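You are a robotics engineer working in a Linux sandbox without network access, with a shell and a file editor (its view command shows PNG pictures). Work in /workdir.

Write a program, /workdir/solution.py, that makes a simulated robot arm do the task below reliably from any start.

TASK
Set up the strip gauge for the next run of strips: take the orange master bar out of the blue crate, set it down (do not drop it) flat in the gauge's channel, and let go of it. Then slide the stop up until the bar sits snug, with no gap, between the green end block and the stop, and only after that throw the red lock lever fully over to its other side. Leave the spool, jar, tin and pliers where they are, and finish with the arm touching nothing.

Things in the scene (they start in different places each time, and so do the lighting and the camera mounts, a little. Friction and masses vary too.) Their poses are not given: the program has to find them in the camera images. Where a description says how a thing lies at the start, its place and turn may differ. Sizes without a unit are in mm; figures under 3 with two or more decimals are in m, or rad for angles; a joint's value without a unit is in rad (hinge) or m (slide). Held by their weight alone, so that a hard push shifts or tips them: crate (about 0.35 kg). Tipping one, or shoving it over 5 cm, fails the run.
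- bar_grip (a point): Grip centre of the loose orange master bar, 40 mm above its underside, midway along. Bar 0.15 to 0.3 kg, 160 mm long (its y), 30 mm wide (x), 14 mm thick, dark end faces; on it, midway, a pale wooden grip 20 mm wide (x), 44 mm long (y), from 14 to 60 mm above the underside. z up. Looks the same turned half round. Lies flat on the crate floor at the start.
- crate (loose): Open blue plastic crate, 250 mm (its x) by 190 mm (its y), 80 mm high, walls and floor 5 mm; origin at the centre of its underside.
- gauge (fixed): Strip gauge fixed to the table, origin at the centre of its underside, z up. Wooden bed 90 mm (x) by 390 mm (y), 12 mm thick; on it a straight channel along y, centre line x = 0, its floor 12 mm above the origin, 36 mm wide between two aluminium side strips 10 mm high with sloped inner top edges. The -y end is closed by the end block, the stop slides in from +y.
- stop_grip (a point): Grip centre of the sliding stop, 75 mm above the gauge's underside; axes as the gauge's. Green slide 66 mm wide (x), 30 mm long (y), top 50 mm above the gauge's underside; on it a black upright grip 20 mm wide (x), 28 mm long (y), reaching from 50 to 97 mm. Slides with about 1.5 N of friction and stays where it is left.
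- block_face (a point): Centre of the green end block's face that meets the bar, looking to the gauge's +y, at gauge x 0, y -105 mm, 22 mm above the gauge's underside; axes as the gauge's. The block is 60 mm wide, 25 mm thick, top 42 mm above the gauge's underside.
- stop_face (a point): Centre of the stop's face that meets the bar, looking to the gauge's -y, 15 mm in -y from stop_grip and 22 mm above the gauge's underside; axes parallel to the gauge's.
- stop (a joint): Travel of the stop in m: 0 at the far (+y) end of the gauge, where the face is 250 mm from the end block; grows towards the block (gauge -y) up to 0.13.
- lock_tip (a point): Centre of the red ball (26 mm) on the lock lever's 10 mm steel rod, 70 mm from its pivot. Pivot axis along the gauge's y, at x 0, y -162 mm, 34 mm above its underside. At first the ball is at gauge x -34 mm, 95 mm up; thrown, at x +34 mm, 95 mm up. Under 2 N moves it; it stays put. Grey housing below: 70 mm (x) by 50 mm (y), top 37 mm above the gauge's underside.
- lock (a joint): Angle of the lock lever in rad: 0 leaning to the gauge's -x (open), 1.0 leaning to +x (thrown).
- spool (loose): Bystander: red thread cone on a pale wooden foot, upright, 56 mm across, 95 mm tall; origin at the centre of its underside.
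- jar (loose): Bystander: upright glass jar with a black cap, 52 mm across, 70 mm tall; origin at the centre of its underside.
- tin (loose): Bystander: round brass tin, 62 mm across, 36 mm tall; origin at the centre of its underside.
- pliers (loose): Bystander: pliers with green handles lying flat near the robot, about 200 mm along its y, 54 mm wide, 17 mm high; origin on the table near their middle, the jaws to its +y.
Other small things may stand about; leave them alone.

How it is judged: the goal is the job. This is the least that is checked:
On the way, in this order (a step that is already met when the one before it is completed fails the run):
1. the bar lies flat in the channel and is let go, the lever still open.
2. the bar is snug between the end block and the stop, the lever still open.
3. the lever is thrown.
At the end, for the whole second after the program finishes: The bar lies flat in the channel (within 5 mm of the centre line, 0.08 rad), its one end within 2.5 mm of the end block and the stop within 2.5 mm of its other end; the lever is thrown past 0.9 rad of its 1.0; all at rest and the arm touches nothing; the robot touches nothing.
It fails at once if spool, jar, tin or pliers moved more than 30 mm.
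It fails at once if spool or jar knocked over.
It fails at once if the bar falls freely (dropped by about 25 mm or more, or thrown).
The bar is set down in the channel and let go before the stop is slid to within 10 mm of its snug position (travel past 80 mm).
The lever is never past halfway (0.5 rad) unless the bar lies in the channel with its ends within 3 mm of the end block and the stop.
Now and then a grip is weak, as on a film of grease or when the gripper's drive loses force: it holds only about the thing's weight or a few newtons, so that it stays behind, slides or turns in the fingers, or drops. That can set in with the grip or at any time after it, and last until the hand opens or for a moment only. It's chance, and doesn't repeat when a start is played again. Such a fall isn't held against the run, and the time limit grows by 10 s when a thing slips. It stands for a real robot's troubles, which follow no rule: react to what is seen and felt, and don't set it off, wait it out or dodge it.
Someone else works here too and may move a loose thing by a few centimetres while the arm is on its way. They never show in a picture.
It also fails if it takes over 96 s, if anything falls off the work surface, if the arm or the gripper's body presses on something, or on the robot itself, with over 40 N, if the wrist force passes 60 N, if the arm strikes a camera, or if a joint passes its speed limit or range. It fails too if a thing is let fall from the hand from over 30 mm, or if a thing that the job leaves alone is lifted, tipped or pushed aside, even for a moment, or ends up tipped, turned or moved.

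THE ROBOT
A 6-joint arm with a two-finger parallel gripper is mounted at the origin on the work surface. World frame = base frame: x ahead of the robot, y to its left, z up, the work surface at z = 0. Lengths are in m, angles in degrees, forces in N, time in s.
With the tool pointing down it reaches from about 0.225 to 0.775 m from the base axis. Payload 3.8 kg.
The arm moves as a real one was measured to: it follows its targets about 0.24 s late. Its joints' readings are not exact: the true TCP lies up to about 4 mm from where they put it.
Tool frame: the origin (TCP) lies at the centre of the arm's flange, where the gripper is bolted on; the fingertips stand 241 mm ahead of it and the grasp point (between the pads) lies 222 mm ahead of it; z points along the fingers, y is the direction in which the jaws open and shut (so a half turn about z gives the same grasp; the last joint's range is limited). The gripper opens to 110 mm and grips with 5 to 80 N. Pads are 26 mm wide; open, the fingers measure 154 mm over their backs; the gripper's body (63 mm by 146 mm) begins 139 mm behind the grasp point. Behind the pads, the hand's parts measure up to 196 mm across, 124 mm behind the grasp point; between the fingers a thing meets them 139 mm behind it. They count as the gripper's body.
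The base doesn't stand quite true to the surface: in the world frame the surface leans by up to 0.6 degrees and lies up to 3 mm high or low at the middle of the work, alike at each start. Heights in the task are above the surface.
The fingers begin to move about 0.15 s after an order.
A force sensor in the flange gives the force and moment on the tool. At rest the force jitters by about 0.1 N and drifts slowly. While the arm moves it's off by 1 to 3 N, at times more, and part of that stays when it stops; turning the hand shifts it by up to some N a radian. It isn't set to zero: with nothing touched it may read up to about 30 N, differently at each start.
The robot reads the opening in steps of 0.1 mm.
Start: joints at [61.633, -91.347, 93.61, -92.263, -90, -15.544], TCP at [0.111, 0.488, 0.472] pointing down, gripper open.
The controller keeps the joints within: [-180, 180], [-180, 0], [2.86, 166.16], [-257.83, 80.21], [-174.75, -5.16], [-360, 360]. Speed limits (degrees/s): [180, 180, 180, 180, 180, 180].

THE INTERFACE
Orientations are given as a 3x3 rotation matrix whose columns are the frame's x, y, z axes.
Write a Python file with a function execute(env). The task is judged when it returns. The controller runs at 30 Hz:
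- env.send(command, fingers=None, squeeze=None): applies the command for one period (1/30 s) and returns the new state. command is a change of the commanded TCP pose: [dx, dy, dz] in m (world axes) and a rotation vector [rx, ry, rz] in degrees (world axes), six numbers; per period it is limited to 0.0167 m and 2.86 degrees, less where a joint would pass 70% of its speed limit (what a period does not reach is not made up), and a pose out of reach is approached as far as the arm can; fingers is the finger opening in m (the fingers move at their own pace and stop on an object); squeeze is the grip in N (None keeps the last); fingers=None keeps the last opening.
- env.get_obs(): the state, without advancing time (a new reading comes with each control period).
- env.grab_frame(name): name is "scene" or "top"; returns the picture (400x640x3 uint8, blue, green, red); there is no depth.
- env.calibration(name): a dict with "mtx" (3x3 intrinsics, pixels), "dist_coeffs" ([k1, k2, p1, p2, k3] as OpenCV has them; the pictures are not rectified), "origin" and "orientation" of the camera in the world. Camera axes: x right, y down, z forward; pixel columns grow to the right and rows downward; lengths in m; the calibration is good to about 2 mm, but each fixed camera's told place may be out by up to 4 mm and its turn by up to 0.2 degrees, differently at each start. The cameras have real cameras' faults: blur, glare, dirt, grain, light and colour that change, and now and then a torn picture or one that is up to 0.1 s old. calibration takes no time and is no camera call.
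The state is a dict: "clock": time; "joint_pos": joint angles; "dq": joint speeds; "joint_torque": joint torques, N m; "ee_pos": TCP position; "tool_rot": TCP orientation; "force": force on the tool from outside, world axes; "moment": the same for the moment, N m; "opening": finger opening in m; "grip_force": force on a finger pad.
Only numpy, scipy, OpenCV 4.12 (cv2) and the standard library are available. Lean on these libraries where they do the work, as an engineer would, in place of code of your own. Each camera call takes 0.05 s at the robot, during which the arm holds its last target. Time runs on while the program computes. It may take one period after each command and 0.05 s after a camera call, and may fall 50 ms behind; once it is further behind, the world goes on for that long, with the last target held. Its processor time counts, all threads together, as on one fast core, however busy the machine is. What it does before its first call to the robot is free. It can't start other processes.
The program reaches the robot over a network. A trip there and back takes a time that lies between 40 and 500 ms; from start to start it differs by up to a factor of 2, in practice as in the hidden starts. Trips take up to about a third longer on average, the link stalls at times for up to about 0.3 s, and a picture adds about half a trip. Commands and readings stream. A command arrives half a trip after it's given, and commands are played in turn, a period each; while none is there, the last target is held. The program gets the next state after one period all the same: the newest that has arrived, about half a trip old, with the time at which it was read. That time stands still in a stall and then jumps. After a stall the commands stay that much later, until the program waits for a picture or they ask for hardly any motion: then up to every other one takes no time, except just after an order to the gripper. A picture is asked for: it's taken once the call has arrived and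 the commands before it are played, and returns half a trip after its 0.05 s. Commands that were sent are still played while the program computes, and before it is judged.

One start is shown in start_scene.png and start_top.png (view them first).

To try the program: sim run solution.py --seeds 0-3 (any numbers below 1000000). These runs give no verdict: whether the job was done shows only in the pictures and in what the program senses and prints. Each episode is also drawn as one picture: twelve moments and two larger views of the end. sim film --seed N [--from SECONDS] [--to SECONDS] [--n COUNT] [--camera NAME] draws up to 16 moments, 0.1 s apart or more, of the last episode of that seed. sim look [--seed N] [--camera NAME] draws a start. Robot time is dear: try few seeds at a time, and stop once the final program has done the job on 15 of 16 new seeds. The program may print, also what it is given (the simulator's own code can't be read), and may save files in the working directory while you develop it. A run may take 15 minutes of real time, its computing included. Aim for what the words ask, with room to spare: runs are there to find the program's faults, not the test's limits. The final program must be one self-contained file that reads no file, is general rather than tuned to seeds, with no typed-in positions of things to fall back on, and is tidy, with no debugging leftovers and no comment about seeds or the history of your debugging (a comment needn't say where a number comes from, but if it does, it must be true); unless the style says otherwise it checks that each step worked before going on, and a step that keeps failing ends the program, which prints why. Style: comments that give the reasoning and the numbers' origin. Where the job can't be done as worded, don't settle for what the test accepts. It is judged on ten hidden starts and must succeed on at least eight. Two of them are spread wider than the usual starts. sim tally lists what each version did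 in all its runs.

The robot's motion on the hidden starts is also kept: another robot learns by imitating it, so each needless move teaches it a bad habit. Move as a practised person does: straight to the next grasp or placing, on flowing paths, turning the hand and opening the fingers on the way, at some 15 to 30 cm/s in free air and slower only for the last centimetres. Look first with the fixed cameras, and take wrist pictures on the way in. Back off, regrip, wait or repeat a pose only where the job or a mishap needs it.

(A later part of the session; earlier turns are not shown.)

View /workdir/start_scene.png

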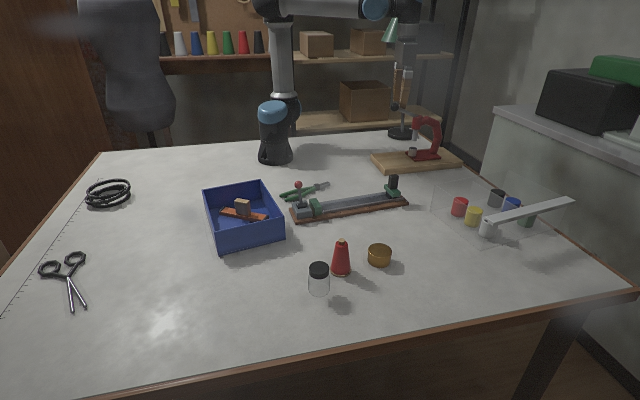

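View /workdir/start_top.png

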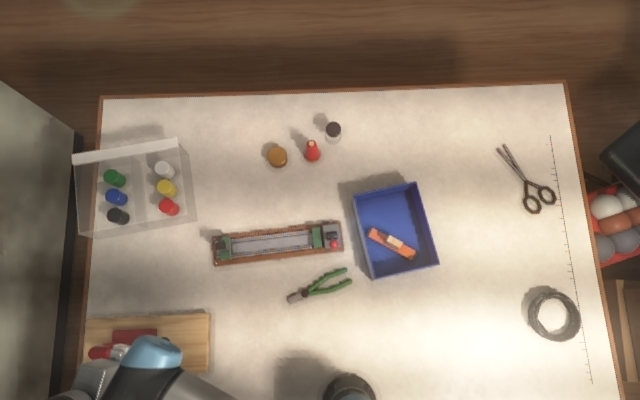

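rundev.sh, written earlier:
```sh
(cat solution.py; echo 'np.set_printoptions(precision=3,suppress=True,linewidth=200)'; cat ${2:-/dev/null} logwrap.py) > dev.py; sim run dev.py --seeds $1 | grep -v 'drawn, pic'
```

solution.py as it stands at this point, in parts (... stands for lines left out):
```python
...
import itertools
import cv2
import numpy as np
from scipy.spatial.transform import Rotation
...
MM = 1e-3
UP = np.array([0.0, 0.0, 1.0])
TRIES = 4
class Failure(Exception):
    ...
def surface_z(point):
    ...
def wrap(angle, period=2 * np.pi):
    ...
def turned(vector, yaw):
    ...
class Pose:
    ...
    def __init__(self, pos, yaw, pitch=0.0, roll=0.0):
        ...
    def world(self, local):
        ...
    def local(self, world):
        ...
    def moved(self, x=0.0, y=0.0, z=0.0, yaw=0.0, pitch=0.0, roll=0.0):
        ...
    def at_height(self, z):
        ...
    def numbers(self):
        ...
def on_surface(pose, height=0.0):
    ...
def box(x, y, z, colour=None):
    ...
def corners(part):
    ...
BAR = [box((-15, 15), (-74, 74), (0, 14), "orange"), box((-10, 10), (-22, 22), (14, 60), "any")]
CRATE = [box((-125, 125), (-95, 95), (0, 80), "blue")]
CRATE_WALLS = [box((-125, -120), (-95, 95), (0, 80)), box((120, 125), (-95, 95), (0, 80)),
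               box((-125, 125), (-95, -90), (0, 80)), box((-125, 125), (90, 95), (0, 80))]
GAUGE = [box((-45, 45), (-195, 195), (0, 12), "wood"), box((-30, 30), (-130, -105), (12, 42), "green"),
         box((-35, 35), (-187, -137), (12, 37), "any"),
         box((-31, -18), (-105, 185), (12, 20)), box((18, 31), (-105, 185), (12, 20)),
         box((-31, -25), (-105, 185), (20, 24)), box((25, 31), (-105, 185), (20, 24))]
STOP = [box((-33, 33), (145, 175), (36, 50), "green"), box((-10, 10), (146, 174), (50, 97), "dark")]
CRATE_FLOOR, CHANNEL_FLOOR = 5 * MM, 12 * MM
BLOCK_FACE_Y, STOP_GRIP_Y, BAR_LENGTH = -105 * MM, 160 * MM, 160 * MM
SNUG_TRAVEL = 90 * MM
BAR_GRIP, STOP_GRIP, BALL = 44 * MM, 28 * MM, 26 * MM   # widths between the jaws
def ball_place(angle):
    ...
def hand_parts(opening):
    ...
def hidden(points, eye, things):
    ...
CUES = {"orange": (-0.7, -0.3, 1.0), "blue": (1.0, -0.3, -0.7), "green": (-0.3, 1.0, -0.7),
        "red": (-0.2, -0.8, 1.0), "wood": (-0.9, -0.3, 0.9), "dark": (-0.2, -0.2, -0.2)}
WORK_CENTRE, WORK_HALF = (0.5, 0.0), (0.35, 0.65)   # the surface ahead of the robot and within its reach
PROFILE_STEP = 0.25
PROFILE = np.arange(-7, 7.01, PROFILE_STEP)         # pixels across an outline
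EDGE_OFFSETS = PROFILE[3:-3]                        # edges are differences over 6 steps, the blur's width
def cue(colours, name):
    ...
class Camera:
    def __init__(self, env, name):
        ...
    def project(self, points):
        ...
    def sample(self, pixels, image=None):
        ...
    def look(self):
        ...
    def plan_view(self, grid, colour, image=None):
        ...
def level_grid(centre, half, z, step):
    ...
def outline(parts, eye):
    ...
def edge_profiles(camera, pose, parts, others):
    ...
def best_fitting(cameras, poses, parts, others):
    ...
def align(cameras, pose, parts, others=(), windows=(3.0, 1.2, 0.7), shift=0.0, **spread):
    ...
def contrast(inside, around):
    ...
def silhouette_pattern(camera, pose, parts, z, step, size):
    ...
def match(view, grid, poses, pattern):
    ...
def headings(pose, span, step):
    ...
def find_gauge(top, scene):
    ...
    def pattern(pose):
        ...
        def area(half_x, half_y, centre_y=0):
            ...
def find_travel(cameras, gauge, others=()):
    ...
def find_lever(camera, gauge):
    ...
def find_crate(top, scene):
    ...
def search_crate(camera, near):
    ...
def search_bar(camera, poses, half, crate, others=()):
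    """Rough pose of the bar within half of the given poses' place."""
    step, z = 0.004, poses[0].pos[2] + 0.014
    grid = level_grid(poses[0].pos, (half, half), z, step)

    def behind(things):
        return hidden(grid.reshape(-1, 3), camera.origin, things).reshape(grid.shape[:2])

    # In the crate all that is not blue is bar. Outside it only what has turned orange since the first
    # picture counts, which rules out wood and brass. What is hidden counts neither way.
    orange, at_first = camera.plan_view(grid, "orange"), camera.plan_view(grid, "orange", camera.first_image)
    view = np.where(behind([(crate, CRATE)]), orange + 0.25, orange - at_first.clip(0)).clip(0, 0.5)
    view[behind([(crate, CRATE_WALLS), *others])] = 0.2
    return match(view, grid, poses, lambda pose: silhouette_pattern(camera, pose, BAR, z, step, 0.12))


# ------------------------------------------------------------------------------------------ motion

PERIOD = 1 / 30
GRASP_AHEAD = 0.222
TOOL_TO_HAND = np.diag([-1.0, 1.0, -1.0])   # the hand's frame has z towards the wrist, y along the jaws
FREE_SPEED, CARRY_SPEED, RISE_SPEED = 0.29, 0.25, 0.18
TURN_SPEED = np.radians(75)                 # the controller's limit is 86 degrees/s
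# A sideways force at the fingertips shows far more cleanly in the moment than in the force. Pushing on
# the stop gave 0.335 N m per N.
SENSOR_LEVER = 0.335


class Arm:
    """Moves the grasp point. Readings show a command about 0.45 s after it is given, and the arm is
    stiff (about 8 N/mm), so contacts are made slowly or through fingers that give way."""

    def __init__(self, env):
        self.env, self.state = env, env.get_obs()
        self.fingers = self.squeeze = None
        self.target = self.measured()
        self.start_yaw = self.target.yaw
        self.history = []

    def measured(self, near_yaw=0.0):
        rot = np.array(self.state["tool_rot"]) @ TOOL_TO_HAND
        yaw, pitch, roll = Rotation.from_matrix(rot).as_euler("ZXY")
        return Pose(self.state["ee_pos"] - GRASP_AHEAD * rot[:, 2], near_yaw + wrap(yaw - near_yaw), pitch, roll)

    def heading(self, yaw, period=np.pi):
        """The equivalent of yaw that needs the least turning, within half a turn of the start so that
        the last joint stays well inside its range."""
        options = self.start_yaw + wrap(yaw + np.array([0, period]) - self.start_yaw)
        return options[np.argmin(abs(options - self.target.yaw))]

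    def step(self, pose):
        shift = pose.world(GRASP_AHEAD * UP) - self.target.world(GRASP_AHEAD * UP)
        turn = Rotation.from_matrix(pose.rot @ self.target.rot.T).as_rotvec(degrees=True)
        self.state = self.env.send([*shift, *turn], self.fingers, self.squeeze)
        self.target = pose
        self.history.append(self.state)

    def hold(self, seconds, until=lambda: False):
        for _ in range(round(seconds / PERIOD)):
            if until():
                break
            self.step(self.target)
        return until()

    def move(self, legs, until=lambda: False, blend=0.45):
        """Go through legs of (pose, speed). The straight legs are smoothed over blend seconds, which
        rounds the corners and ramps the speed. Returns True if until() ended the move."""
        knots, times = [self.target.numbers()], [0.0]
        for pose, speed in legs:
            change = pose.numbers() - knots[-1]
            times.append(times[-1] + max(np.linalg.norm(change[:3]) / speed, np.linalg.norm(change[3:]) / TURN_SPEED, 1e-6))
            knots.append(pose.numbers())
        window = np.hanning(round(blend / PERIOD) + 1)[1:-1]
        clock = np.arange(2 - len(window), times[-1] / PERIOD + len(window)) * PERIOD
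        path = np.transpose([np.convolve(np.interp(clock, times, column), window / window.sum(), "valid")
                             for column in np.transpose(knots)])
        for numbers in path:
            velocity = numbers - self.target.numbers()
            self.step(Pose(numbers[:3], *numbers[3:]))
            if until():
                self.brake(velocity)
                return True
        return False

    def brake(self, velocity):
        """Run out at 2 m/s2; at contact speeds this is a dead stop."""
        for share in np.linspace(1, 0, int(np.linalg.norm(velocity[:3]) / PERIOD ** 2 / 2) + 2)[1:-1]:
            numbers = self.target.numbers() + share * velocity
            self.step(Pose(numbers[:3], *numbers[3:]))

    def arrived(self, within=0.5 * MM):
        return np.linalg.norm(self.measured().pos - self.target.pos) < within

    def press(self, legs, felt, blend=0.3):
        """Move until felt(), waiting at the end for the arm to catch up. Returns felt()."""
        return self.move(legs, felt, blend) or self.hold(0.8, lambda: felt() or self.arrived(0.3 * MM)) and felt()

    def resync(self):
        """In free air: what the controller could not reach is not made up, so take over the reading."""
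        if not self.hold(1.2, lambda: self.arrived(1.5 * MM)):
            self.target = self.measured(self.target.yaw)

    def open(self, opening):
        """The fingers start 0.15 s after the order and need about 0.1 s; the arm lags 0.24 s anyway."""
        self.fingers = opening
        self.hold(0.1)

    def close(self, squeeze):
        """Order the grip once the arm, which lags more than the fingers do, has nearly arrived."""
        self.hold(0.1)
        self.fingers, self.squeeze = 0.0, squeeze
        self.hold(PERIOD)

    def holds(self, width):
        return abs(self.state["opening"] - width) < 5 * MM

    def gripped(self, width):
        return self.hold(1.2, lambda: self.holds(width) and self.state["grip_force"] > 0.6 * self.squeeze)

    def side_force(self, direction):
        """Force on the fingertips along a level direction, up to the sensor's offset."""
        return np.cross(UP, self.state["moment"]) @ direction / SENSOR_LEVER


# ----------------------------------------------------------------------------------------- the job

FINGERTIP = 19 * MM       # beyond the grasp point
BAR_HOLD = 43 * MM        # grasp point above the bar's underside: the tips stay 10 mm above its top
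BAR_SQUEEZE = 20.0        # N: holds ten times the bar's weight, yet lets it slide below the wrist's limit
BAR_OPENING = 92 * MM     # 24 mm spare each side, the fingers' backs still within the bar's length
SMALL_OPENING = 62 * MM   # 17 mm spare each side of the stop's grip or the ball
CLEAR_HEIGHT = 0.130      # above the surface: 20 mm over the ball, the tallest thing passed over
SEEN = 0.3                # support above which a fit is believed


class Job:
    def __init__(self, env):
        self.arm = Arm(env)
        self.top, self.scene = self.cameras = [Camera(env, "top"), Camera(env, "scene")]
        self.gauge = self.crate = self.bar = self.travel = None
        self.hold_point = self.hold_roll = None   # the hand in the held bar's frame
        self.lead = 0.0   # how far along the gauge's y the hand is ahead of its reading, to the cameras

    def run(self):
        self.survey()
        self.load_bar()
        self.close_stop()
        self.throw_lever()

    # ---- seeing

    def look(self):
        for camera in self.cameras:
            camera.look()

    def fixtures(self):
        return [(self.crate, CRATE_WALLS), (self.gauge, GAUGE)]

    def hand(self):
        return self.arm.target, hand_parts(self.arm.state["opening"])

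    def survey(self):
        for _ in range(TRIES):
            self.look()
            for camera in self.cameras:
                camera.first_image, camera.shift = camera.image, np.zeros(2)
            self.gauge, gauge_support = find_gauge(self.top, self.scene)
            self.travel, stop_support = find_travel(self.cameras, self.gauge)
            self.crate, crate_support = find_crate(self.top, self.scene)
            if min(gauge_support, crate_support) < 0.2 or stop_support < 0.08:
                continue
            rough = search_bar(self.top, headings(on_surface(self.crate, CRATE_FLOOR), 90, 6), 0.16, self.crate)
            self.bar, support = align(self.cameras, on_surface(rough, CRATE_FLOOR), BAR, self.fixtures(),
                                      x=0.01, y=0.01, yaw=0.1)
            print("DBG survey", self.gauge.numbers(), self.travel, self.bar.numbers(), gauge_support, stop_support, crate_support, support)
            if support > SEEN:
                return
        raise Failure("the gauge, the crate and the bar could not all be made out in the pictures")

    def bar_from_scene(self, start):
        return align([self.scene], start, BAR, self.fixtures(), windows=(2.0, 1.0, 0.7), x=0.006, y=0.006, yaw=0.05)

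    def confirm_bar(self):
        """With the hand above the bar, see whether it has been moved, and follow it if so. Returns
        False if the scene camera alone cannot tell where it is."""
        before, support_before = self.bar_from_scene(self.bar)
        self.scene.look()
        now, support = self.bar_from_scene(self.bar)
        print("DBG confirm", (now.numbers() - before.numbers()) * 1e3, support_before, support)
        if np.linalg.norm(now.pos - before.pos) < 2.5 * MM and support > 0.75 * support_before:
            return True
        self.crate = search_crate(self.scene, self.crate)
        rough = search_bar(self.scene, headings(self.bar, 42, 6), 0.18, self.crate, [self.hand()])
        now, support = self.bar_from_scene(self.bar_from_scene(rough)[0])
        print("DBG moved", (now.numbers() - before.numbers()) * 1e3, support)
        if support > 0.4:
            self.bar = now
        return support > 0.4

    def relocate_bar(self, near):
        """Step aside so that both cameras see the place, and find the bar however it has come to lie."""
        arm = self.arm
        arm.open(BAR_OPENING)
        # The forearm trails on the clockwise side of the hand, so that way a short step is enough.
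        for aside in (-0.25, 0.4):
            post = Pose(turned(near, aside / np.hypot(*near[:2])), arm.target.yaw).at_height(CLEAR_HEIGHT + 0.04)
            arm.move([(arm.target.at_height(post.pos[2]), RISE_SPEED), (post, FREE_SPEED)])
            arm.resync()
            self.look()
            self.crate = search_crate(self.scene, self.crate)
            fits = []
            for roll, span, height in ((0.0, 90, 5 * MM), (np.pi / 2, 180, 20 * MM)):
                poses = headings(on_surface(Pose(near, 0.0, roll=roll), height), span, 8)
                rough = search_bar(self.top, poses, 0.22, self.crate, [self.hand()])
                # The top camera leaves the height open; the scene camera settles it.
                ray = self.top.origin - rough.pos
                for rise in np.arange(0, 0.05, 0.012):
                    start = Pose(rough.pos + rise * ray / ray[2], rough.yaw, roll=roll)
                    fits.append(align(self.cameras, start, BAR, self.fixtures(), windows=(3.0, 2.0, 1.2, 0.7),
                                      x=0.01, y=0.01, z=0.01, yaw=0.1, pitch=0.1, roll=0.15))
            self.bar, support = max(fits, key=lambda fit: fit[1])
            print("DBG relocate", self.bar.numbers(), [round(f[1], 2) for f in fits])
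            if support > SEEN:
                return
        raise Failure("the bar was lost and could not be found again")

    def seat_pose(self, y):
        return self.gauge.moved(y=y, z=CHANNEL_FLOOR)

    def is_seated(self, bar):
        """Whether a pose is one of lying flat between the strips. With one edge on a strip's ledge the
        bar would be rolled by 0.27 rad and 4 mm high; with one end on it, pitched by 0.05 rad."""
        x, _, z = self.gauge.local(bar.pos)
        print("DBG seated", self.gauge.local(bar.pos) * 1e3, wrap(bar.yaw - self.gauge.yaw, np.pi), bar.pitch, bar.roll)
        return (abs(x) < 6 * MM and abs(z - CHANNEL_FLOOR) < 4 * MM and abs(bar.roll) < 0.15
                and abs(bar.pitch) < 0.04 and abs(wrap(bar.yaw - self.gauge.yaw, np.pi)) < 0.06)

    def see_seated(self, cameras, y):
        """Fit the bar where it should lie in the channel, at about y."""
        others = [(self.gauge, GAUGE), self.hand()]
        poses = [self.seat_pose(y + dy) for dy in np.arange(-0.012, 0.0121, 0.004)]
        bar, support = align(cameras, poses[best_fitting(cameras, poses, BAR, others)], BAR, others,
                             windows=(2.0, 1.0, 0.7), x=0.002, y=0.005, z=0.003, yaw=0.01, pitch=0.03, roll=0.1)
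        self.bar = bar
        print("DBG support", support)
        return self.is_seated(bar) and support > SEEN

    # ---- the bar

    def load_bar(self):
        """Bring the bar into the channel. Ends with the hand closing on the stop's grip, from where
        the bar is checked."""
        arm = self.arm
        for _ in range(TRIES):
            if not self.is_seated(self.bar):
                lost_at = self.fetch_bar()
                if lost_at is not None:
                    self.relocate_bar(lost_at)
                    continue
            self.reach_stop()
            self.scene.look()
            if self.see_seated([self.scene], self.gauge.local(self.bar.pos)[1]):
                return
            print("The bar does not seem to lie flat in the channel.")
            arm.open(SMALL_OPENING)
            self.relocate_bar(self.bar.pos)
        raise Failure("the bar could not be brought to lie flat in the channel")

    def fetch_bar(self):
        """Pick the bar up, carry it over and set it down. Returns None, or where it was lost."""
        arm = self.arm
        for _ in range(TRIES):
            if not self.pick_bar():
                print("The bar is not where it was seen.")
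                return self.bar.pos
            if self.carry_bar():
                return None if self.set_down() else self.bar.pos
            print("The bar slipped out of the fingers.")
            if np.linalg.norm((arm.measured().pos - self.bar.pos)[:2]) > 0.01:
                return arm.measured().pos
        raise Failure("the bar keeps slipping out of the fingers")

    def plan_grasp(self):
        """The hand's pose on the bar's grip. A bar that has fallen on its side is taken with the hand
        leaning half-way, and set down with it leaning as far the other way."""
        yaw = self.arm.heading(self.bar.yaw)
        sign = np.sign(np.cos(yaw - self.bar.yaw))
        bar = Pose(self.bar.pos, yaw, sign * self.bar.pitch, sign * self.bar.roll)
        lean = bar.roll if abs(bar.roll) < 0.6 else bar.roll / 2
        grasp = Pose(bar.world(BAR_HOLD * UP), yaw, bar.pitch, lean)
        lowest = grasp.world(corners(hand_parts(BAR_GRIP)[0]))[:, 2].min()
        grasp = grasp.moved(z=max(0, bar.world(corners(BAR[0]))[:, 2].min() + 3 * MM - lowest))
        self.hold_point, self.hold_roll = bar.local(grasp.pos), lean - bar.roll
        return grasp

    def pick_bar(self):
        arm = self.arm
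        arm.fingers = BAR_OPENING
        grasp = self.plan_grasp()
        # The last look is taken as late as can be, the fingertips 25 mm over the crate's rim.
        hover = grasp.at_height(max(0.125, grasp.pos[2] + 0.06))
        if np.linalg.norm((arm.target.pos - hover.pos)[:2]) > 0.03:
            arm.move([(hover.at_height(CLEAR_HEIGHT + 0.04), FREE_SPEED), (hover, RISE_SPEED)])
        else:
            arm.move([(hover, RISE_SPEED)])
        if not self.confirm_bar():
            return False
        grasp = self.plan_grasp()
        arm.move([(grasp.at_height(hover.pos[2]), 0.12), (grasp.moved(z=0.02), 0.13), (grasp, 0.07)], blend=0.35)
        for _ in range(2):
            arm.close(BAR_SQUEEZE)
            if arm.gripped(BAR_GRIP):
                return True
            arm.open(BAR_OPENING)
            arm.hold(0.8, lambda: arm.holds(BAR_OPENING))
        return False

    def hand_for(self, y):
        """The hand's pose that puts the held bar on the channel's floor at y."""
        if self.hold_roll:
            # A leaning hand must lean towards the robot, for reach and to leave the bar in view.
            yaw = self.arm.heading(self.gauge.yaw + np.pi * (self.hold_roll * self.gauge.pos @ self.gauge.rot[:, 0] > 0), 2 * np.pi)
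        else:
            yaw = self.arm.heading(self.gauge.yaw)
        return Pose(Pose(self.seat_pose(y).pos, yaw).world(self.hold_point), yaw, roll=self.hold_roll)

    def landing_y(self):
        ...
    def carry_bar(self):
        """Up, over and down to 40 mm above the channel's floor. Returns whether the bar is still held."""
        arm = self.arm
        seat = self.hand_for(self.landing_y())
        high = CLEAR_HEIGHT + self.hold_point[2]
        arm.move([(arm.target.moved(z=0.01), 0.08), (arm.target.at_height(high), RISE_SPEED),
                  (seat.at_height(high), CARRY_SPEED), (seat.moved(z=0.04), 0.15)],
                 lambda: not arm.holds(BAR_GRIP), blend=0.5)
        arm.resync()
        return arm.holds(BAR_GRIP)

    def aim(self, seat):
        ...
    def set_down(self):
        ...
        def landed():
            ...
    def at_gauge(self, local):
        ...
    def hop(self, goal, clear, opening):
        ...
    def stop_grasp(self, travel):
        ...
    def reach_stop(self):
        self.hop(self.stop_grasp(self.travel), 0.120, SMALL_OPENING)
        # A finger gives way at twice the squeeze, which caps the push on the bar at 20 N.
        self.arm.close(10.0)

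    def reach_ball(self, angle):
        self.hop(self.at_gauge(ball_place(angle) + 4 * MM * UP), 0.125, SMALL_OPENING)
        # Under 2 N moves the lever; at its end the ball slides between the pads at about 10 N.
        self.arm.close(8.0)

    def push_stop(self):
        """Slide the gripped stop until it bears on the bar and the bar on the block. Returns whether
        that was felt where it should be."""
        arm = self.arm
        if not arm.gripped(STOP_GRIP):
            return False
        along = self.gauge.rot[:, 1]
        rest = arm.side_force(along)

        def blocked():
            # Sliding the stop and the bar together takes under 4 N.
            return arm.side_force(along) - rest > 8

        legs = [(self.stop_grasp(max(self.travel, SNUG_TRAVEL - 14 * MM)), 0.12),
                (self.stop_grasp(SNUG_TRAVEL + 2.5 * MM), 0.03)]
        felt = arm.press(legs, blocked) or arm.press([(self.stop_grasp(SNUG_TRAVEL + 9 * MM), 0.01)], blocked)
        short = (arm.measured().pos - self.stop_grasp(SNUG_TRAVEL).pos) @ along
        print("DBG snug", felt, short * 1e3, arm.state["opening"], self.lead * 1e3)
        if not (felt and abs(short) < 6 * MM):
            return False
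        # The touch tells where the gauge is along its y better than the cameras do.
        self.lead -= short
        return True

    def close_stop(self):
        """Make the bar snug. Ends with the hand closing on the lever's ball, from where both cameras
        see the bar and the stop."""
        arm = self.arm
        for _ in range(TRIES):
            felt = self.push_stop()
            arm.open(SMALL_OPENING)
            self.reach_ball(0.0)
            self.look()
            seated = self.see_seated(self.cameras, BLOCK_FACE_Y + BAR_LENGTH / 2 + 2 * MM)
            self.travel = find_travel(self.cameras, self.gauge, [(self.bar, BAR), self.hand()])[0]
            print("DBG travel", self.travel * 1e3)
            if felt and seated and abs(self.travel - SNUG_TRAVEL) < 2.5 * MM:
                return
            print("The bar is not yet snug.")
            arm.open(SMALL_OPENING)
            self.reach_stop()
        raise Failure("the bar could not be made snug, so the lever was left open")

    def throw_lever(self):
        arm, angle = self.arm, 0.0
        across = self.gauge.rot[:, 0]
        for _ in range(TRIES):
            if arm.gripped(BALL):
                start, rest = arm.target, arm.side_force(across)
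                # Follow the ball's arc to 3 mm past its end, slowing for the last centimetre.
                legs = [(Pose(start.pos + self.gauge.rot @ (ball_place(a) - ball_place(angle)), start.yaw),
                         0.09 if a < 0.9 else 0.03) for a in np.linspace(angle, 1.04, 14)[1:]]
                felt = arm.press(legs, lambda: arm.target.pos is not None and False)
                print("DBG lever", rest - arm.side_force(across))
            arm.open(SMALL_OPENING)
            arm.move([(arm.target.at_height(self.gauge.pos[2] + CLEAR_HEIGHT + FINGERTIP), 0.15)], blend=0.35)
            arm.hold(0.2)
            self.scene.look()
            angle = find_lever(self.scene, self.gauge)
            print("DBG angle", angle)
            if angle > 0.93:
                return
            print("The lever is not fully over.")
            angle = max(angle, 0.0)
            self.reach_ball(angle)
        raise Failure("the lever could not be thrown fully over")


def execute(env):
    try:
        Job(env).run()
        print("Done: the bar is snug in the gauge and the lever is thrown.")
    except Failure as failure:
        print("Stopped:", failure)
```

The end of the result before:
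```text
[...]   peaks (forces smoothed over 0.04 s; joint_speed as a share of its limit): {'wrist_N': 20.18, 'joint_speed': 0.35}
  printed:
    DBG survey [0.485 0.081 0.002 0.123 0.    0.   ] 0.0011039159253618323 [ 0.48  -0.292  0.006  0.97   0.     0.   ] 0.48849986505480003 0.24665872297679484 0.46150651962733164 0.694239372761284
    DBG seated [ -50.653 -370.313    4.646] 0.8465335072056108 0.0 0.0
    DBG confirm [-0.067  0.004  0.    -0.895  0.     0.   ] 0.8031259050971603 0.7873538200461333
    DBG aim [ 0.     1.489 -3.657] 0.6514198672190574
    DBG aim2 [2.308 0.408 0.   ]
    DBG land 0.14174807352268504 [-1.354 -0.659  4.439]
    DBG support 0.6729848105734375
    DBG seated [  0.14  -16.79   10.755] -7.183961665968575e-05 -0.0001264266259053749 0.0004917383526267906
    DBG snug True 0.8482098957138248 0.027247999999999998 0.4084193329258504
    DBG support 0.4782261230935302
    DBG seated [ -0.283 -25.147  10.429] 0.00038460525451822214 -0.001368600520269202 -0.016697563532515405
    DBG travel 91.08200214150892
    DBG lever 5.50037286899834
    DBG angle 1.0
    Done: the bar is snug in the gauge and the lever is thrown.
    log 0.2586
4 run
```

```bash
cd /workdir; cat >> pl.py <<'E'
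    v=np.linalg.norm(np.gradient(d['c'],axis=0),axis=1)*30
    plot([('F',d['F']-d['F'][a]),('M',d['M']-d['M'][a]),('z',np.c_[d['p'][:,2],d['c'][:,2]]),('speed',v),('dt',np.gradient(d['t'])),('open',d['op']),('grip',d['gf'])],a,b,'p.png',H=190)
E
python3 pl.py 0.2876; ls -t pics | head -5
```

View /workdir/p.png

```text
film_19_9.png
film_19_8.png
film_19_7.png
film_19_6.png
film_15_3.png
```

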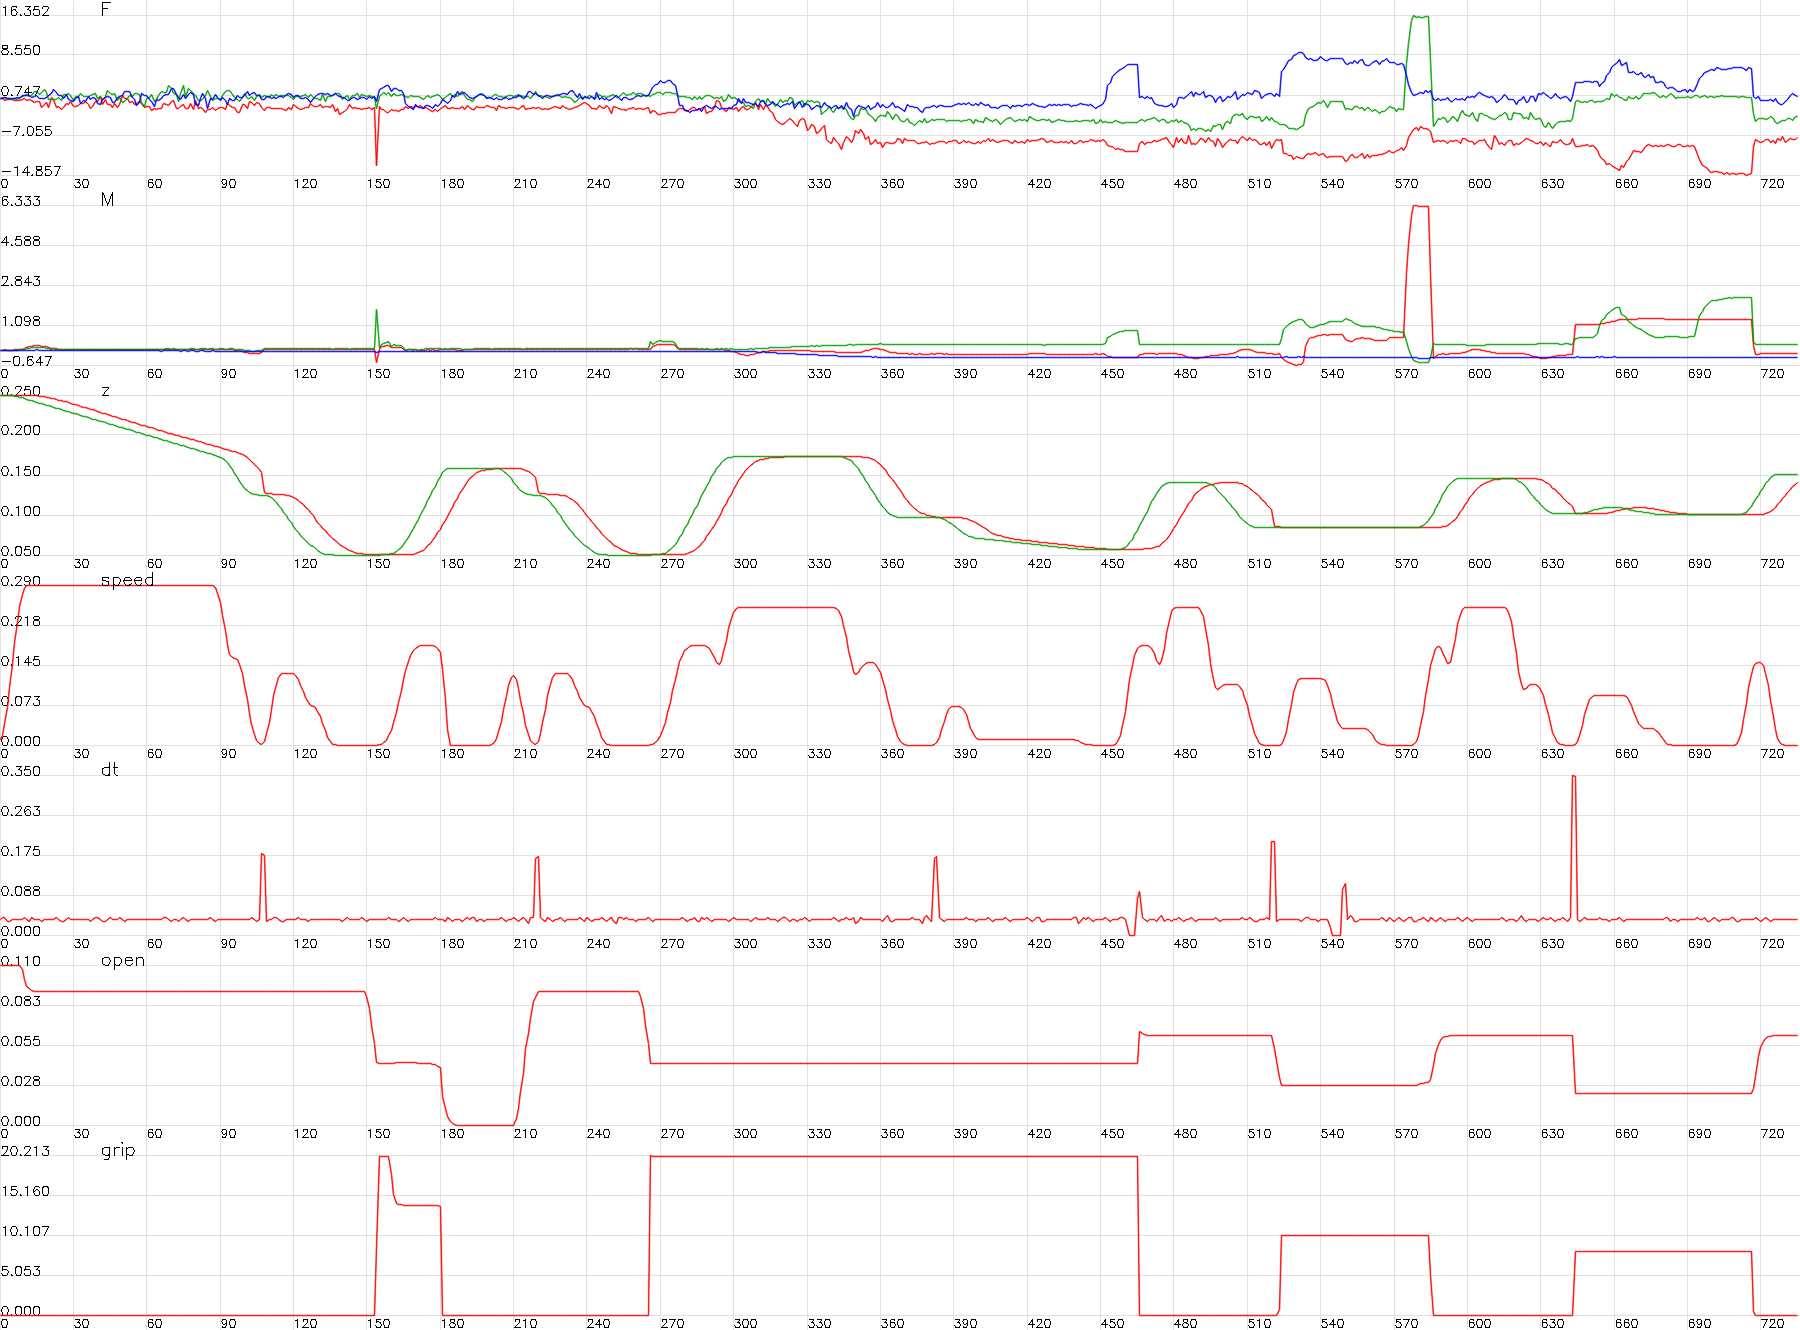

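```bash
cd /workdir; cat > ed.py <<'E'
s=open('solution.py').read()
def rep(a,b):
    global s
    assert s.count(a)==1,(s.count(a),a)
    s=s.replace(a,b)
def between(a,b,new):
    global s
    assert s.count(a)==1,(s.count(a),a)
    i=s.index(a); j=s.index(b,i); s=s[:i]+new+s[j:]
def save(): open('solution.py','w').write(s)
E
python3 - <<'E'
from ed import *
between('    def press(self','    def side_force','''    def press(self, legs, felt):
        """Move until felt(), waiting at the end for the arm to catch up. Returns felt()."""
        if not self.move(legs, felt, blend=0.3):
            self.hold(0.8, lambda: felt() or self.arrived(0.3 * MM))
        return felt()

    def resync(self, within=1.5 * MM):
        """In free air: what the controller could not reach is not made up, so take over the reading."""
        if not self.hold(1.2, lambda: self.arrived(within)):
            self.target = self.measured(self.target.yaw)

    def swing(self, goal, speed):
        """Legs to goal: straight, or bowed out where that would pass nearer the base than 0.28 m."""
        start, line = self.target.numbers(), goal.numbers() - self.target.numbers()
        share = -start[:2] @ line[:2] / (line[:2] @ line[:2] + 1e-9)
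        via = start + share * line
        radius = np.hypot(*via[:2])
        if not (0 < share < 1 and radius < 0.28):
            return [(goal, speed)]
        return [(Pose(via[:3] * [0.3 / radius, 0.3 / radius, 1], *via[3:]), speed), (goal, speed)]

    def open(self, opening):
        """The fingers start 0.15 s after the order and need about 0.1 s; the arm lags 0.24 s anyway."""
        self.fingers = opening
        self.hold(0.1)

    def close(self, width, squeeze):
        """The fingers are quick. They first close to just short of the thing while the lagging arm
        arrives, so that they neither strike it nor catch it early."""
        self.fingers, self.squeeze = width + 12 * MM, squeeze
        self.hold(0.2)
        self.fingers = 0.0
        self.hold(PERIOD)

    def holds(self, width):
        """The pads sink in by 1 mm on a flat grip and up to 4 mm on the ball."""
        return -6 * MM < self.state["opening"] - width < 4 * MM

    def firm(self):
        """The pad force stays at the squeeze on a sound grip and sags on a weak one."""
        return self.state["grip_force"] > 0.85 * self.squeeze

    def gripped(self, width):
        return self.hold(1.2, lambda: self.holds(width) and self.firm())

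''')
rep('''            self.reach_stop()
            self.scene.look()
            if self.see_seated([self.scene], self.gauge.local(self.bar.pos)[1]):
                return
''','''                self.reach_stop()
                if self.sees_bar_seated():
                    return
                print("The bar does not seem to lie flat in the channel.")
                arm.open(SMALL_OPENING)
                self.relocate_bar(self.bar.pos)
''')
between('    def load_bar','    def fetch_bar','''    def load_bar(self):
        """Bring the bar into the channel. Ends with the hand closing on the stop's grip, from where
        the bar is checked."""
        for _ in range(TRIES):
            lost_at = self.fetch_bar()
            if lost_at is None:
                self.reach_stop()
                if self.sees_bar_seated():
                    return
                print("The bar does not seem to lie flat in the channel.")
                lost_at = self.bar.pos
            self.relocate_bar(lost_at)
            if self.is_seated(self.bar):
                self.reach_stop()
                return
        raise Failure("the bar could not be brought to lie flat in the channel")

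''')
between('    def see_seated','    # ---- the bar','''    def sees_bar_seated(self):
        self.scene.look()
        others = [(self.gauge, GAUGE), self.hand()]
        poses = [self.bar.moved(y=y) for y in np.arange(-0.012, 0.0121, 0.004)]
        bar, support = align([self.scene], poses[best_fitting([self.scene], poses, BAR, others)], BAR, others,
                             windows=(2.0, 1.0, 0.7), x=0.002, y=0.005, z=0.003, yaw=0.01, pitch=0.03, roll=0.1)
        print("DBG support", support)
        return self.is_seated(bar) and support > SEEN

    def update_travel(self):
        travel, support = find_travel([self.scene], self.gauge, [(self.bar, BAR), self.hand()])
        print("DBG travel", travel * 1e3, support)
        if support > STOP_SEEN:
            self.travel = travel

''')
rep('stop_support < 0.08','stop_support < STOP_SEEN')
rep('''SEEN = 0.3 ''','''STOP_SEEN = 0.1           # the same for the stop, much of whose outline is dark on dark
SEEN = 0.3 ''')
rep('''            if support > SEEN:
                return
        raise Failure("the bar was lost''','''            if support > SEEN:
                self.update_travel()   # a falling bar may have knocked the stop
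                return
        raise Failure("the bar was lost''')
rep("(post, FREE_SPEED)])","*arm.swing(post, FREE_SPEED)])")
between('''            if self.carry_bar():''','    def plan_grasp','''            grasp = arm.target
            if self.carry_bar():
                return None if self.set_down() else self.bar.pos
            print("The grip on the bar did not hold.")
            if np.linalg.norm((arm.target.pos - grasp.pos)[:2]) > 0.01:
                return arm.measured().pos
            if arm.holds(BAR_GRIP):
                self.put_back(grasp)
        raise Failure("the bar keeps slipping out of the fingers")

    def put_back(self, grasp):
        """Lower a weakly held bar to where it came from and let go, to take it afresh."""
        arm = self.arm
        rest = arm.state["force"][2]
        arm.press([(grasp.moved(z=0.03), 0.15), (grasp, 0.04)] if arm.target.pos[2] > grasp.pos[2] + 0.03
                  else [(grasp, 0.04)], lambda: arm.state["force"][2] - rest > 8 or not arm.holds(BAR_GRIP))
        arm.open(BAR_OPENING)

''')
between('''        if np.linalg.norm((arm.target.pos - hover.pos)[:2])''','    def hand_for','''        if np.linalg.norm((arm.target.pos - hover.pos)[:2]) > 0.03:
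            arm.move([*arm.swing(hover.at_height(CLEAR_HEIGHT + 0.04), FREE_SPEED), (hover, RISE_SPEED)])
        else:
            arm.hold(0.8, lambda: arm.holds(BAR_OPENING))
            arm.move([(hover, RISE_SPEED)])
        if not self.confirm_bar():
            return False
        arm.resync(8 * MM)
        grasp = self.plan_grasp()
        arm.move([(grasp.at_height(hover.pos[2]), 0.12), (grasp.moved(z=0.02), 0.15), (grasp, 0.08)], blend=0.35)
        for _ in range(2):
            arm.close(BAR_GRIP, BAR_SQUEEZE)
            if arm.gripped(BAR_GRIP):
                return True
            arm.open(BAR_OPENING)
            arm.hold(0.8, lambda: arm.holds(BAR_OPENING))
        return False

''')
between('''        arm.move([(arm.target.moved(z=0.01), 0.08)''','    def aim','''        start = arm.target

        def failing():
            # A grip that weakens on the way up is given up. Further on, the channel is as near.
            rising = np.linalg.norm((arm.target.pos - start.pos)[:2]) < 1 * MM
            return not arm.holds(BAR_GRIP) or (rising and not arm.firm())

        if arm.move([(start.moved(z=0.01), 0.08), (start.at_height(high), RISE_SPEED),
                     (seat.at_height(high), CARRY_SPEED), (seat.moved(z=0.04), 0.15)], failing, blend=0.5):
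            return False
        arm.resync()
        return arm.holds(BAR_GRIP)

''')
rep("self.arm.close(10.0)","self.arm.close(STOP_GRIP, 10.0)")
rep("self.arm.close(8.0)","self.arm.close(BALL, 8.0)")
rep("at about 10 N.","at under 10 N.")
rep('''        if not arm.gripped(STOP_GRIP):
            return False
        along''','''        along''')
between('    def close_stop','def execute','''    def close_stop(self):
        """Make the bar snug. Ends with the hand closing on the lever's ball, from where the stop is
        checked once more."""
        arm = self.arm
        for _ in range(TRIES):
            if arm.gripped(STOP_GRIP) and self.push_stop():
                self.travel = SNUG_TRAVEL
                arm.open(SMALL_OPENING)
                self.reach_ball(0.0)
                self.scene.look()
                self.update_travel()
                if self.travel > SNUG_TRAVEL - 3 * MM:
                    return
            else:
                arm.open(max(SMALL_OPENING, arm.state["opening"] + 0.01))
                arm.move([(arm.target.moved(z=0.06), RISE_SPEED)])
                self.scene.look()
                self.update_travel()
            print("The bar is not yet snug.")
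            arm.open(SMALL_OPENING)
            self.reach_stop()
        raise Failure("the bar could not be made snug, so the lever was left open")

    def throw_lever(self):
        arm, angle = self.arm, 0.0
        for _ in range(TRIES):
            if arm.gripped(BALL):
                # Follow the ball's arc to 3 mm past its end, slowing for the last centimetre.
                start = arm.target
                arm.move([(Pose(start.pos + self.gauge.rot @ (ball_place(a) - ball_place(angle)), start.yaw),
                           0.09 if a < 0.9 else 0.04) for a in np.linspace(angle, 1.04, 14)[1:]], blend=0.3)
                arm.hold(0.2)   # the arm lags more than the fingers do
            arm.open(SMALL_OPENING)
            arm.move([(arm.target.at_height(self.gauge.pos[2] + CLEAR_HEIGHT + FINGERTIP), 0.15)], blend=0.35)
            arm.hold(0.2)
            self.scene.look()
            angle = find_lever(self.scene, self.gauge)
            print("DBG angle", angle)
            if angle > 0.93:
                return
            print("The lever is not fully over.")
            self.reach_ball(angle)
        raise Failure("the lever could not be thrown fully over")


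''')
save()
E
bash rundev.sh 12-19 | grep -v 'DBG survey'
```

```text
seed 12: ran (25.06 s, 0.38 s of it while the program computed)
  peaks (forces smoothed over 0.04 s; joint_speed as a share of its limit): {'wrist_N': 20.29, 'joint_speed': 0.25}
  printed:
    DBG confirm [ 0.048 -0.047  0.    -0.302  0.     0.   ] 0.7871489731457839 0.8203957522755142
    DBG aim [ 0.     3.247 -4.6  ] 0.6435959525280971
    DBG aim2 [3.137 1.777 0.   ]
    DBG land 0.19310403897825068 [-1.667 -0.136  5.445]
    DBG support 0.6003642702582324
    DBG seated [  0.348 -17.808  10.754] -0.00010153932366918639 -0.00438500188091426 -0.023956624063851333
    DBG snug True 1.6860210792695312 0.027351999999999998 1.7770712545548524
    DBG travel 91.03303435536797 0.29322206120634703
    DBG angle 1.02
    Done: the bar is snug in the gauge and the lever is thrown.
    log 0.2702
seed 13: ran (24.47 s, 0.38 s of it while the program computed)
  peaks (forces smoothed over 0.04 s; joint_speed as a share of its limit): {'wrist_N': 16.08, 'joint_speed': 0.37}
  printed:
    DBG confirm [ 0.033 -0.003  0.     0.102  0.     0.   ] 0.774792430821951 0.762113407700271
    DBG aim [ 0.    -0.462 -3.551] 0.6367188660622368
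    DBG aim2 [ 2.213 -0.378  0.   ]
    DBG land 0.2210589303943966 [-1.403 -0.34   4.421]
    DBG support 0.5948552225826231
    DBG seated [  0.149 -15.866  11.089] 0.0003995622862558168 0.003386628072720736 -0.015551748763084985
    DBG snug True -0.04330326384497498 0.027351999999999998 -0.37774867192846356
    DBG travel 90.70770040265243 0.391120320264108
    DBG angle 1.0
    Done: the bar is snug in the gauge and the lever is thrown.
    log 0.2838
seed 14: ran (25.17 s, 0.55 s of it while the program computed)
  peaks (forces smoothed over 0.04 s; joint_speed as a share of its limit): {'wrist_N': 10.09, 'joint_speed': 0.3}
  printed:
    DBG confirm [ 0.042 -0.062  0.    -1.305  0.     0.   ] 0.8554482714468898 0.8263042406161228
    DBG aim [ 0.002  0.583 -2.29 ] 0.782518408432181
    DBG aim2 [ 0.662 -0.022  0.   ]
    DBG land 0.33899387100984335 [-1.917 -0.439  5.132]
    DBG support 0.6827224370518639
    DBG seated [  0.117 -14.864  11.443] 0.0002702758117267834 0.0019543962766972404 -0.010447590050053664
    DBG snug True -1.1875252035830877 0.027351999999999998 -0.022420135183524197
    DBG travel 90.2289811710533 0.3579782567403101
    DBG angle 1.02
    Done: the bar is snug in the gauge and the lever is thrown.
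    log 0.2810
seed 15: ran (23.46 s, 0.37 s of it while the program computed)
  peaks (forces smoothed over 0.04 s; joint_speed as a share of its limit): {'wrist_N': 15.71, 'joint_speed': 0.3}
  printed:
    DBG confirm [-0.057 -0.196  0.     0.143  0.     0.   ] 0.8720791086234927 0.8501388388067852
    DBG aim [ 0.001  1.899 -3.506] 0.6612429922229733
    DBG aim2 [2.    0.458 0.   ]
    DBG land 0.25431269946481205 [-1.003  0.444  6.13 ]
    DBG support 0.6232005023183057
    DBG seated [ -0.019 -16.338  11.37 ] -6.198201796259184e-06 -0.0007459051727921806 0.0021397621971303384
    DBG snug True 0.003008269714084889 0.027351999999999998 0.45800452352704196
    DBG travel 90.23704897367818 0.3501932559068762
    DBG angle 1.0
    Done: the bar is snug in the gauge and the lever is thrown.
    log 0.2558
seed 16: ran (25.26 s, 0.35 s of it while the program computed)
  peaks (forces smoothed over 0.04 s; joint_speed as a share of its limit): {'wrist_N': 18.9, 'joint_speed': 0.29}
  printed:
    DBG confirm [ 0.102  0.047  0.    -0.424  0.     0.   ] 0.712526222513258 0.7432116727357188
    DBG aim [ 0.001 -0.8   -2.875] 0.5212422473310024
    DBG aim2 [ 1.359 -1.278  0.   ]
    DBG land 0.3189858857453251 [-1.444  0.167  5.425]
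    DBG support 0.6074742072285552
    DBG seated [ -0.012 -16.323  11.338] -5.141134763619881e-05 0.0009027290935251117 0.004753230815491092
    DBG snug True 0.627174934559147 0.027351999999999998 -1.2782071566443791
    DBG travel 90.35673447179592 0.19541552900802595
    DBG angle 1.0
    Done: the bar is snug in the gauge and the lever is thrown.
    log 0.2619
seed 17: ran (25.62 s, 0.36 s of it while the program computed)
  peaks (forces smoothed over 0.04 s; joint_speed as a share of its limit): {'wrist_N': 20.05, 'joint_speed': 0.34}
  printed:
    DBG confirm [0.046 0.031 0.    0.323 0.    0.   ] 0.5620580718011622 0.5411801599009168
    DBG aim [ 0.     2.091 -1.684] 0.6314299428270908
    DBG aim2 [0.165 1.982 0.   ]
    DBG land 0.39887152992475194 [-1.754 -0.07   4.964]
    DBG support 0.6387026301934595
    DBG seated [ -0.106 -18.157  12.01 ] -5.6553138171100414e-05 -0.0008515441726427394 0.01346474358876332
    DBG snug True 1.758824727277568 0.027351999999999998 1.982278122558578
    DBG travel 90.03009970520756 0.3212185727850452
    DBG angle 1.0
    Done: the bar is snug in the gauge and the lever is thrown.
    log 0.2888
seed 18: ran (23.62 s, 0.4 s of it while the program computed)
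  peaks (forces smoothed over 0.04 s; joint_speed as a share of its limit): {'wrist_N': 20.28, 'joint_speed': 0.28}
  printed:
    DBG confirm [-0.026 -0.03   0.     0.49   0.     0.   ] 0.7891374679184591 0.7042812931621166
    DBG aim [ 0.     2.554 -3.323] 0.4684095244457205
    DBG aim2 [2.08  1.843 0.   ]
    DBG land 0.2314872000175744 [-1.359 -0.012  4.745]
    DBG support 0.5297704183509345
    DBG seated [  0.197 -16.785  10.715] -0.0004444979228341861 -0.0012493903262005101 -0.010066750889245215
    DBG snug True 1.5675935662758194 0.027247999999999998 1.842509741179886
    DBG travel 90.64090520064538 0.27443625577256625
    DBG angle 1.02
    Done: the bar is snug in the gauge and the lever is thrown.
    log 0.2696
seed 19: ran (24.47 s, 0.37 s of it while the program computed)
  peaks (forces smoothed over 0.04 s; joint_speed as a share of its limit): {'wrist_N': 20.71, 'joint_speed': 0.45}
  printed:
    DBG confirm [ 0.156 -0.033  0.     0.118  0.     0.   ] 0.7353483814617889 0.7025718818406504
    DBG aim [ 0.     3.108 -3.653] 0.6755634661738893
    DBG aim2 [2.335 2.226 0.   ]
    DBG land 0.26053845239662476 [-1.028  0.014  4.768]
    DBG support 0.573415597494268
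    DBG seated [  0.213 -17.001  10.677] -0.0005976188845664421 -0.0012601777448146638 -0.007185162587141587
    DBG snug True 0.740127584207422 0.027351999999999998 2.2255084116592507
    DBG travel 90.90941188197563 0.2796227137171121
    DBG angle 1.02
    Done: the bar is snug in the gauge and the lever is thrown.
    log 0.2821
8 run
```

```bash
cd /workdir; sed -i "s/^    finally:/    finally:\n        L.grab_frame('top')/" logwrap.py; cat > inj_drop.py <<'E'
_carry=Job.carry_bar; _st={'n':0}
def carry(self):
    arm=self.arm
    if _st['n']==0:
        _st['n']=1; frac=[.15,.4,.6,.85,.97][int(self.top.origin[0]*1e5)%5]; p0=arm.target.pos; D=np.linalg.norm((self.seat_pose(-.015).pos-p0)[:2]); step=arm.step; c=[0]
        print('INJ drop at',frac)
        def st(pose):
            if np.linalg.norm((pose.pos-p0)[:2])>frac*D:
                c[0]+=1
                if c[0]==4: arm.fingers=0.047
                if c[0]==12: arm.fingers=0.0; arm.step=step
            step(pose)
        arm.step=st
    return _carry(self)
Job.carry_bar=carry
E
bash rundev.sh 20-25 inj_drop.py | grep -v 'DBG survey'
```

```text
seed 20: ran (35.09 s, 0.58 s of it while the program computed)
  peaks (forces smoothed over 0.04 s; joint_speed as a share of its limit): {'wrist_N': 20.88, 'joint_speed': 0.67}
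  printed:
    DBG confirm [-0.005 -0.054  0.    -1.048  0.     0.   ] 0.5794839201147614 0.5972037970938333
    INJ drop at 0.6
    The grip on the bar did not hold.
    DBG relocate [ 0.563  0.057  0.018 -0.176  0.009  1.631] [np.float64(0.35), np.float64(0.35), np.float64(0.35), np.float64(0.31), np.float64(0.27), np.float64(0.55), np.float64(0.55), np.float64(0.35), np.float64(0.31), np.float64(0.31)]
    DBG travel 9.61321812016739 0.2169618738663865
    DBG seated [  98.551 -171.532   16.621] -0.18600269495190447 0.009279776924195146 1.6305677069095996
    DBG confirm [-0.124 -0.035  0.    -1.217  0.     0.   ] 0.5710078047621601 0.5992711009124226
    DBG aim [-0.    -2.554 -0.646] 0.5331455390124223
    DBG aim2 [-0.    -2.554 -0.646]
    DBG land 1.203478483193958 [-0.625  0.863  4.319]
    DBG support 0.6372752972736049
    DBG seated [  0.221 -15.949  10.668] -0.00044226577966788305 -0.005976448149529456 0.01200901065659009
    DBG snug True 1.0911950408213313 0.027351999999999998 -2.553756466157339
    DBG travel 90.2783235612404 0.24200102093167236
    DBG angle 1.0
    Done: the bar is snug in the gauge and the lever is thrown.
    log 0.2818
seed 21: ran (32.98 s, 0.59 s of it while the program computed)
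  peaks (forces smoothed over 0.04 s; joint_speed as a share of its limit): {'wrist_N': 20.5, 'joint_speed': 0.29}
  printed:
    DBG confirm [-0.092 -0.018  0.    -0.055  0.     0.   ] 0.6913888540506592 0.6676763956599132
    INJ drop at 0.15
    The grip on the bar did not hold.
    DBG relocate [ 0.503 -0.273  0.043 -0.204  0.482 -0.018] [np.float64(0.31), np.float64(0.42), np.float64(0.66), np.float64(0.43), np.float64(0.32), np.float64(0.31), np.float64(0.31), np.float64(0.3), np.float64(0.31), np.float64(0.31)]
    DBG travel 30.189638282014396 0.28185716738701044
    DBG seated [  48.391 -318.14    41.189] -0.027496210146521927 0.4815753814896887 -0.017834630074638112
    DBG confirm [ 0.011 -0.057  0.    -0.291  0.     0.   ] 0.6885513641321283 0.6690730159415256
    DBG aim [ 0.001  0.345 -2.023] 0.5338929537496014
    DBG aim2 [0.544 0.333 0.   ]
    DBG land -0.7071985416854318 [-0.742  1.194  4.861]
    DBG support 0.446635489696352
    DBG seated [  0.542 -15.256   9.966] -1.3252818382492038e-05 0.0009966118673044927 -0.010436607523358035
    DBG snug True -0.32709968876734435 0.027351999999999998 0.3334790286652819
    DBG travel 90.38559087308016 0.28981696667871815
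    DBG angle 1.0
    Done: the bar is snug in the gauge and the lever is thrown.
    log 0.2815
seed 22: stopped at 18.39 s: the force at the wrist passed 60 N (18.39 s, 0.65 s of it while the program computed)
  peaks (forces smoothed over 0.04 s; joint_speed as a share of its limit): {'wrist_N': 62.24, 'joint_speed': 0.68}
  printed:
    DBG confirm [ 0.109  0.07   0.    -0.036  0.     0.   ] 0.6559283484363266 0.6314816601771354
    INJ drop at 0.6
    The grip on the bar did not hold.
    DBG relocate [ 0.661 -0.02   0.02  -0.805  0.004  1.655] [np.float64(0.34), np.float64(0.34), np.float64(0.34), np.float64(0.3), np.float64(0.28), np.float64(0.5), np.float64(0.5), np.float64(0.35), np.float64(0.31), np.float64(0.31)]
    DBG travel 14.479426808188789 0.3194462433669503
    DBG seated [ 102.012 -207.413   17.679] -0.8759619595150725 0.003679851342557088 1.65451262649129
    DBG confirm [ 0.156  0.106  0.    -0.626  0.     0.   ] 0.506021003088184 0.48948320733315637
seed 23: stopped at 11.93 s: the force at the wrist passed 60 N (11.93 s, 0.41 s of it while the program computed)
  peaks (forces smoothed over 0.04 s; joint_speed as a share of its limit): {'wrist_N': 60.2, 'joint_speed': 0.34}
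  printed:
    DBG confirm [-0.138 -0.015  0.    -0.2    0.     0.   ] 0.8739426510683067 0.8452086117891993
    INJ drop at 0.85
    The grip on the bar did not hold.
seed 24: ran (32.38 s, 0.5 s of it while the program computed)
  peaks (forces smoothed over 0.04 s; joint_speed as a share of its limit): {'wrist_N': 16.16, 'joint_speed': 0.31}
  printed:
    DBG confirm [-0.06   0.006  0.     0.261  0.     0.   ] 0.7647373696895234 0.7390073453483249
    INJ drop at 0.85
    The grip on the bar did not hold.
    DBG relocate [ 0.444  0.196  0.027  0.126 -0.203  0.028] [np.float64(0.29), np.float64(0.46), np.float64(0.45), np.float64(0.45), np.float64(0.15), np.float64(0.25), np.float64(0.21), np.float64(0.24), np.float64(0.2), np.float64(0.21)]
    DBG travel 15.331195770290293 0.3079384963244654
    DBG seated [ -1.547 -41.857  25.142] 0.02479918645142254 -0.20294596757045316 0.028480191407723284
    DBG confirm [0.06  0.035 0.    0.208 0.    0.   ] 0.6900738928637073 0.6902200326513679
    DBG aim [ 0.004  3.299 -1.766] 0.6167900347506066
    DBG aim2 [0.305 3.09  0.   ]
    DBG land 4.237195494184269 [-2.182  0.567  5.463]
    DBG support 0.5947173876324048
    DBG seated [  1.057 -14.355   8.275] 0.00016280524634049165 0.001678187146020618 -0.00735396519678027
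    DBG snug True -0.09276512067098623 0.027351999999999998 3.089584201782747
    DBG travel 90.11487259208387 0.2709242336524014
    DBG angle 1.02
    Done: the bar is snug in the gauge and the lever is thrown.
    log 0.2725
seed 25: ran (31.61 s, 0.53 s of it while the program computed)
  peaks (forces smoothed over 0.04 s; joint_speed as a share of its limit): {'wrist_N': 14.8, 'joint_speed': 0.52}
  printed:
    DBG confirm [0.18  0.169 0.    0.363 0.    0.   ] 0.8699211793871188 0.7389761351442512
    INJ drop at 0.4
    The grip on the bar did not hold.
    DBG relocate [ 0.621 -0.05   0.001 -0.983  0.009 -0.001] [np.float64(0.41), np.float64(0.41), np.float64(0.33), np.float64(0.29), np.float64(0.29), np.float64(0.33), np.float64(0.23), np.float64(0.24), np.float64(0.25), np.float64(0.27)]
    DBG travel 11.002211872632811 0.37549208064123063
    DBG seated [  52.855 -214.397   -1.992] -0.811343741542191 0.009053718319702364 -0.0009660814320790931
    DBG confirm [ 0.166 -0.037  0.    -0.316  0.     0.   ] 0.4380027297890068 0.4398596625760376
    DBG aim [ 0.001 -4.403  1.211] 0.7364300229416616
    DBG aim2 [-2.647 -3.827  0.   ]
    DBG land 1.3024696279092807 [-1.976 -0.117  6.565]
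    DBG support 0.6434247906630146
    DBG seated [  0.381 -14.644  10.388] -4.119219405618324e-05 0.0008405267341616328 -0.003708435449620292
    DBG snug True -0.8619466261575118 0.027351999999999998 -3.826759789044455
    DBG travel 89.85219749997361 0.37299113673436024
    DBG angle 1.0
    Done: the bar is snug in the gauge and the lever is thrown.
    log 0.2576
6 run
```

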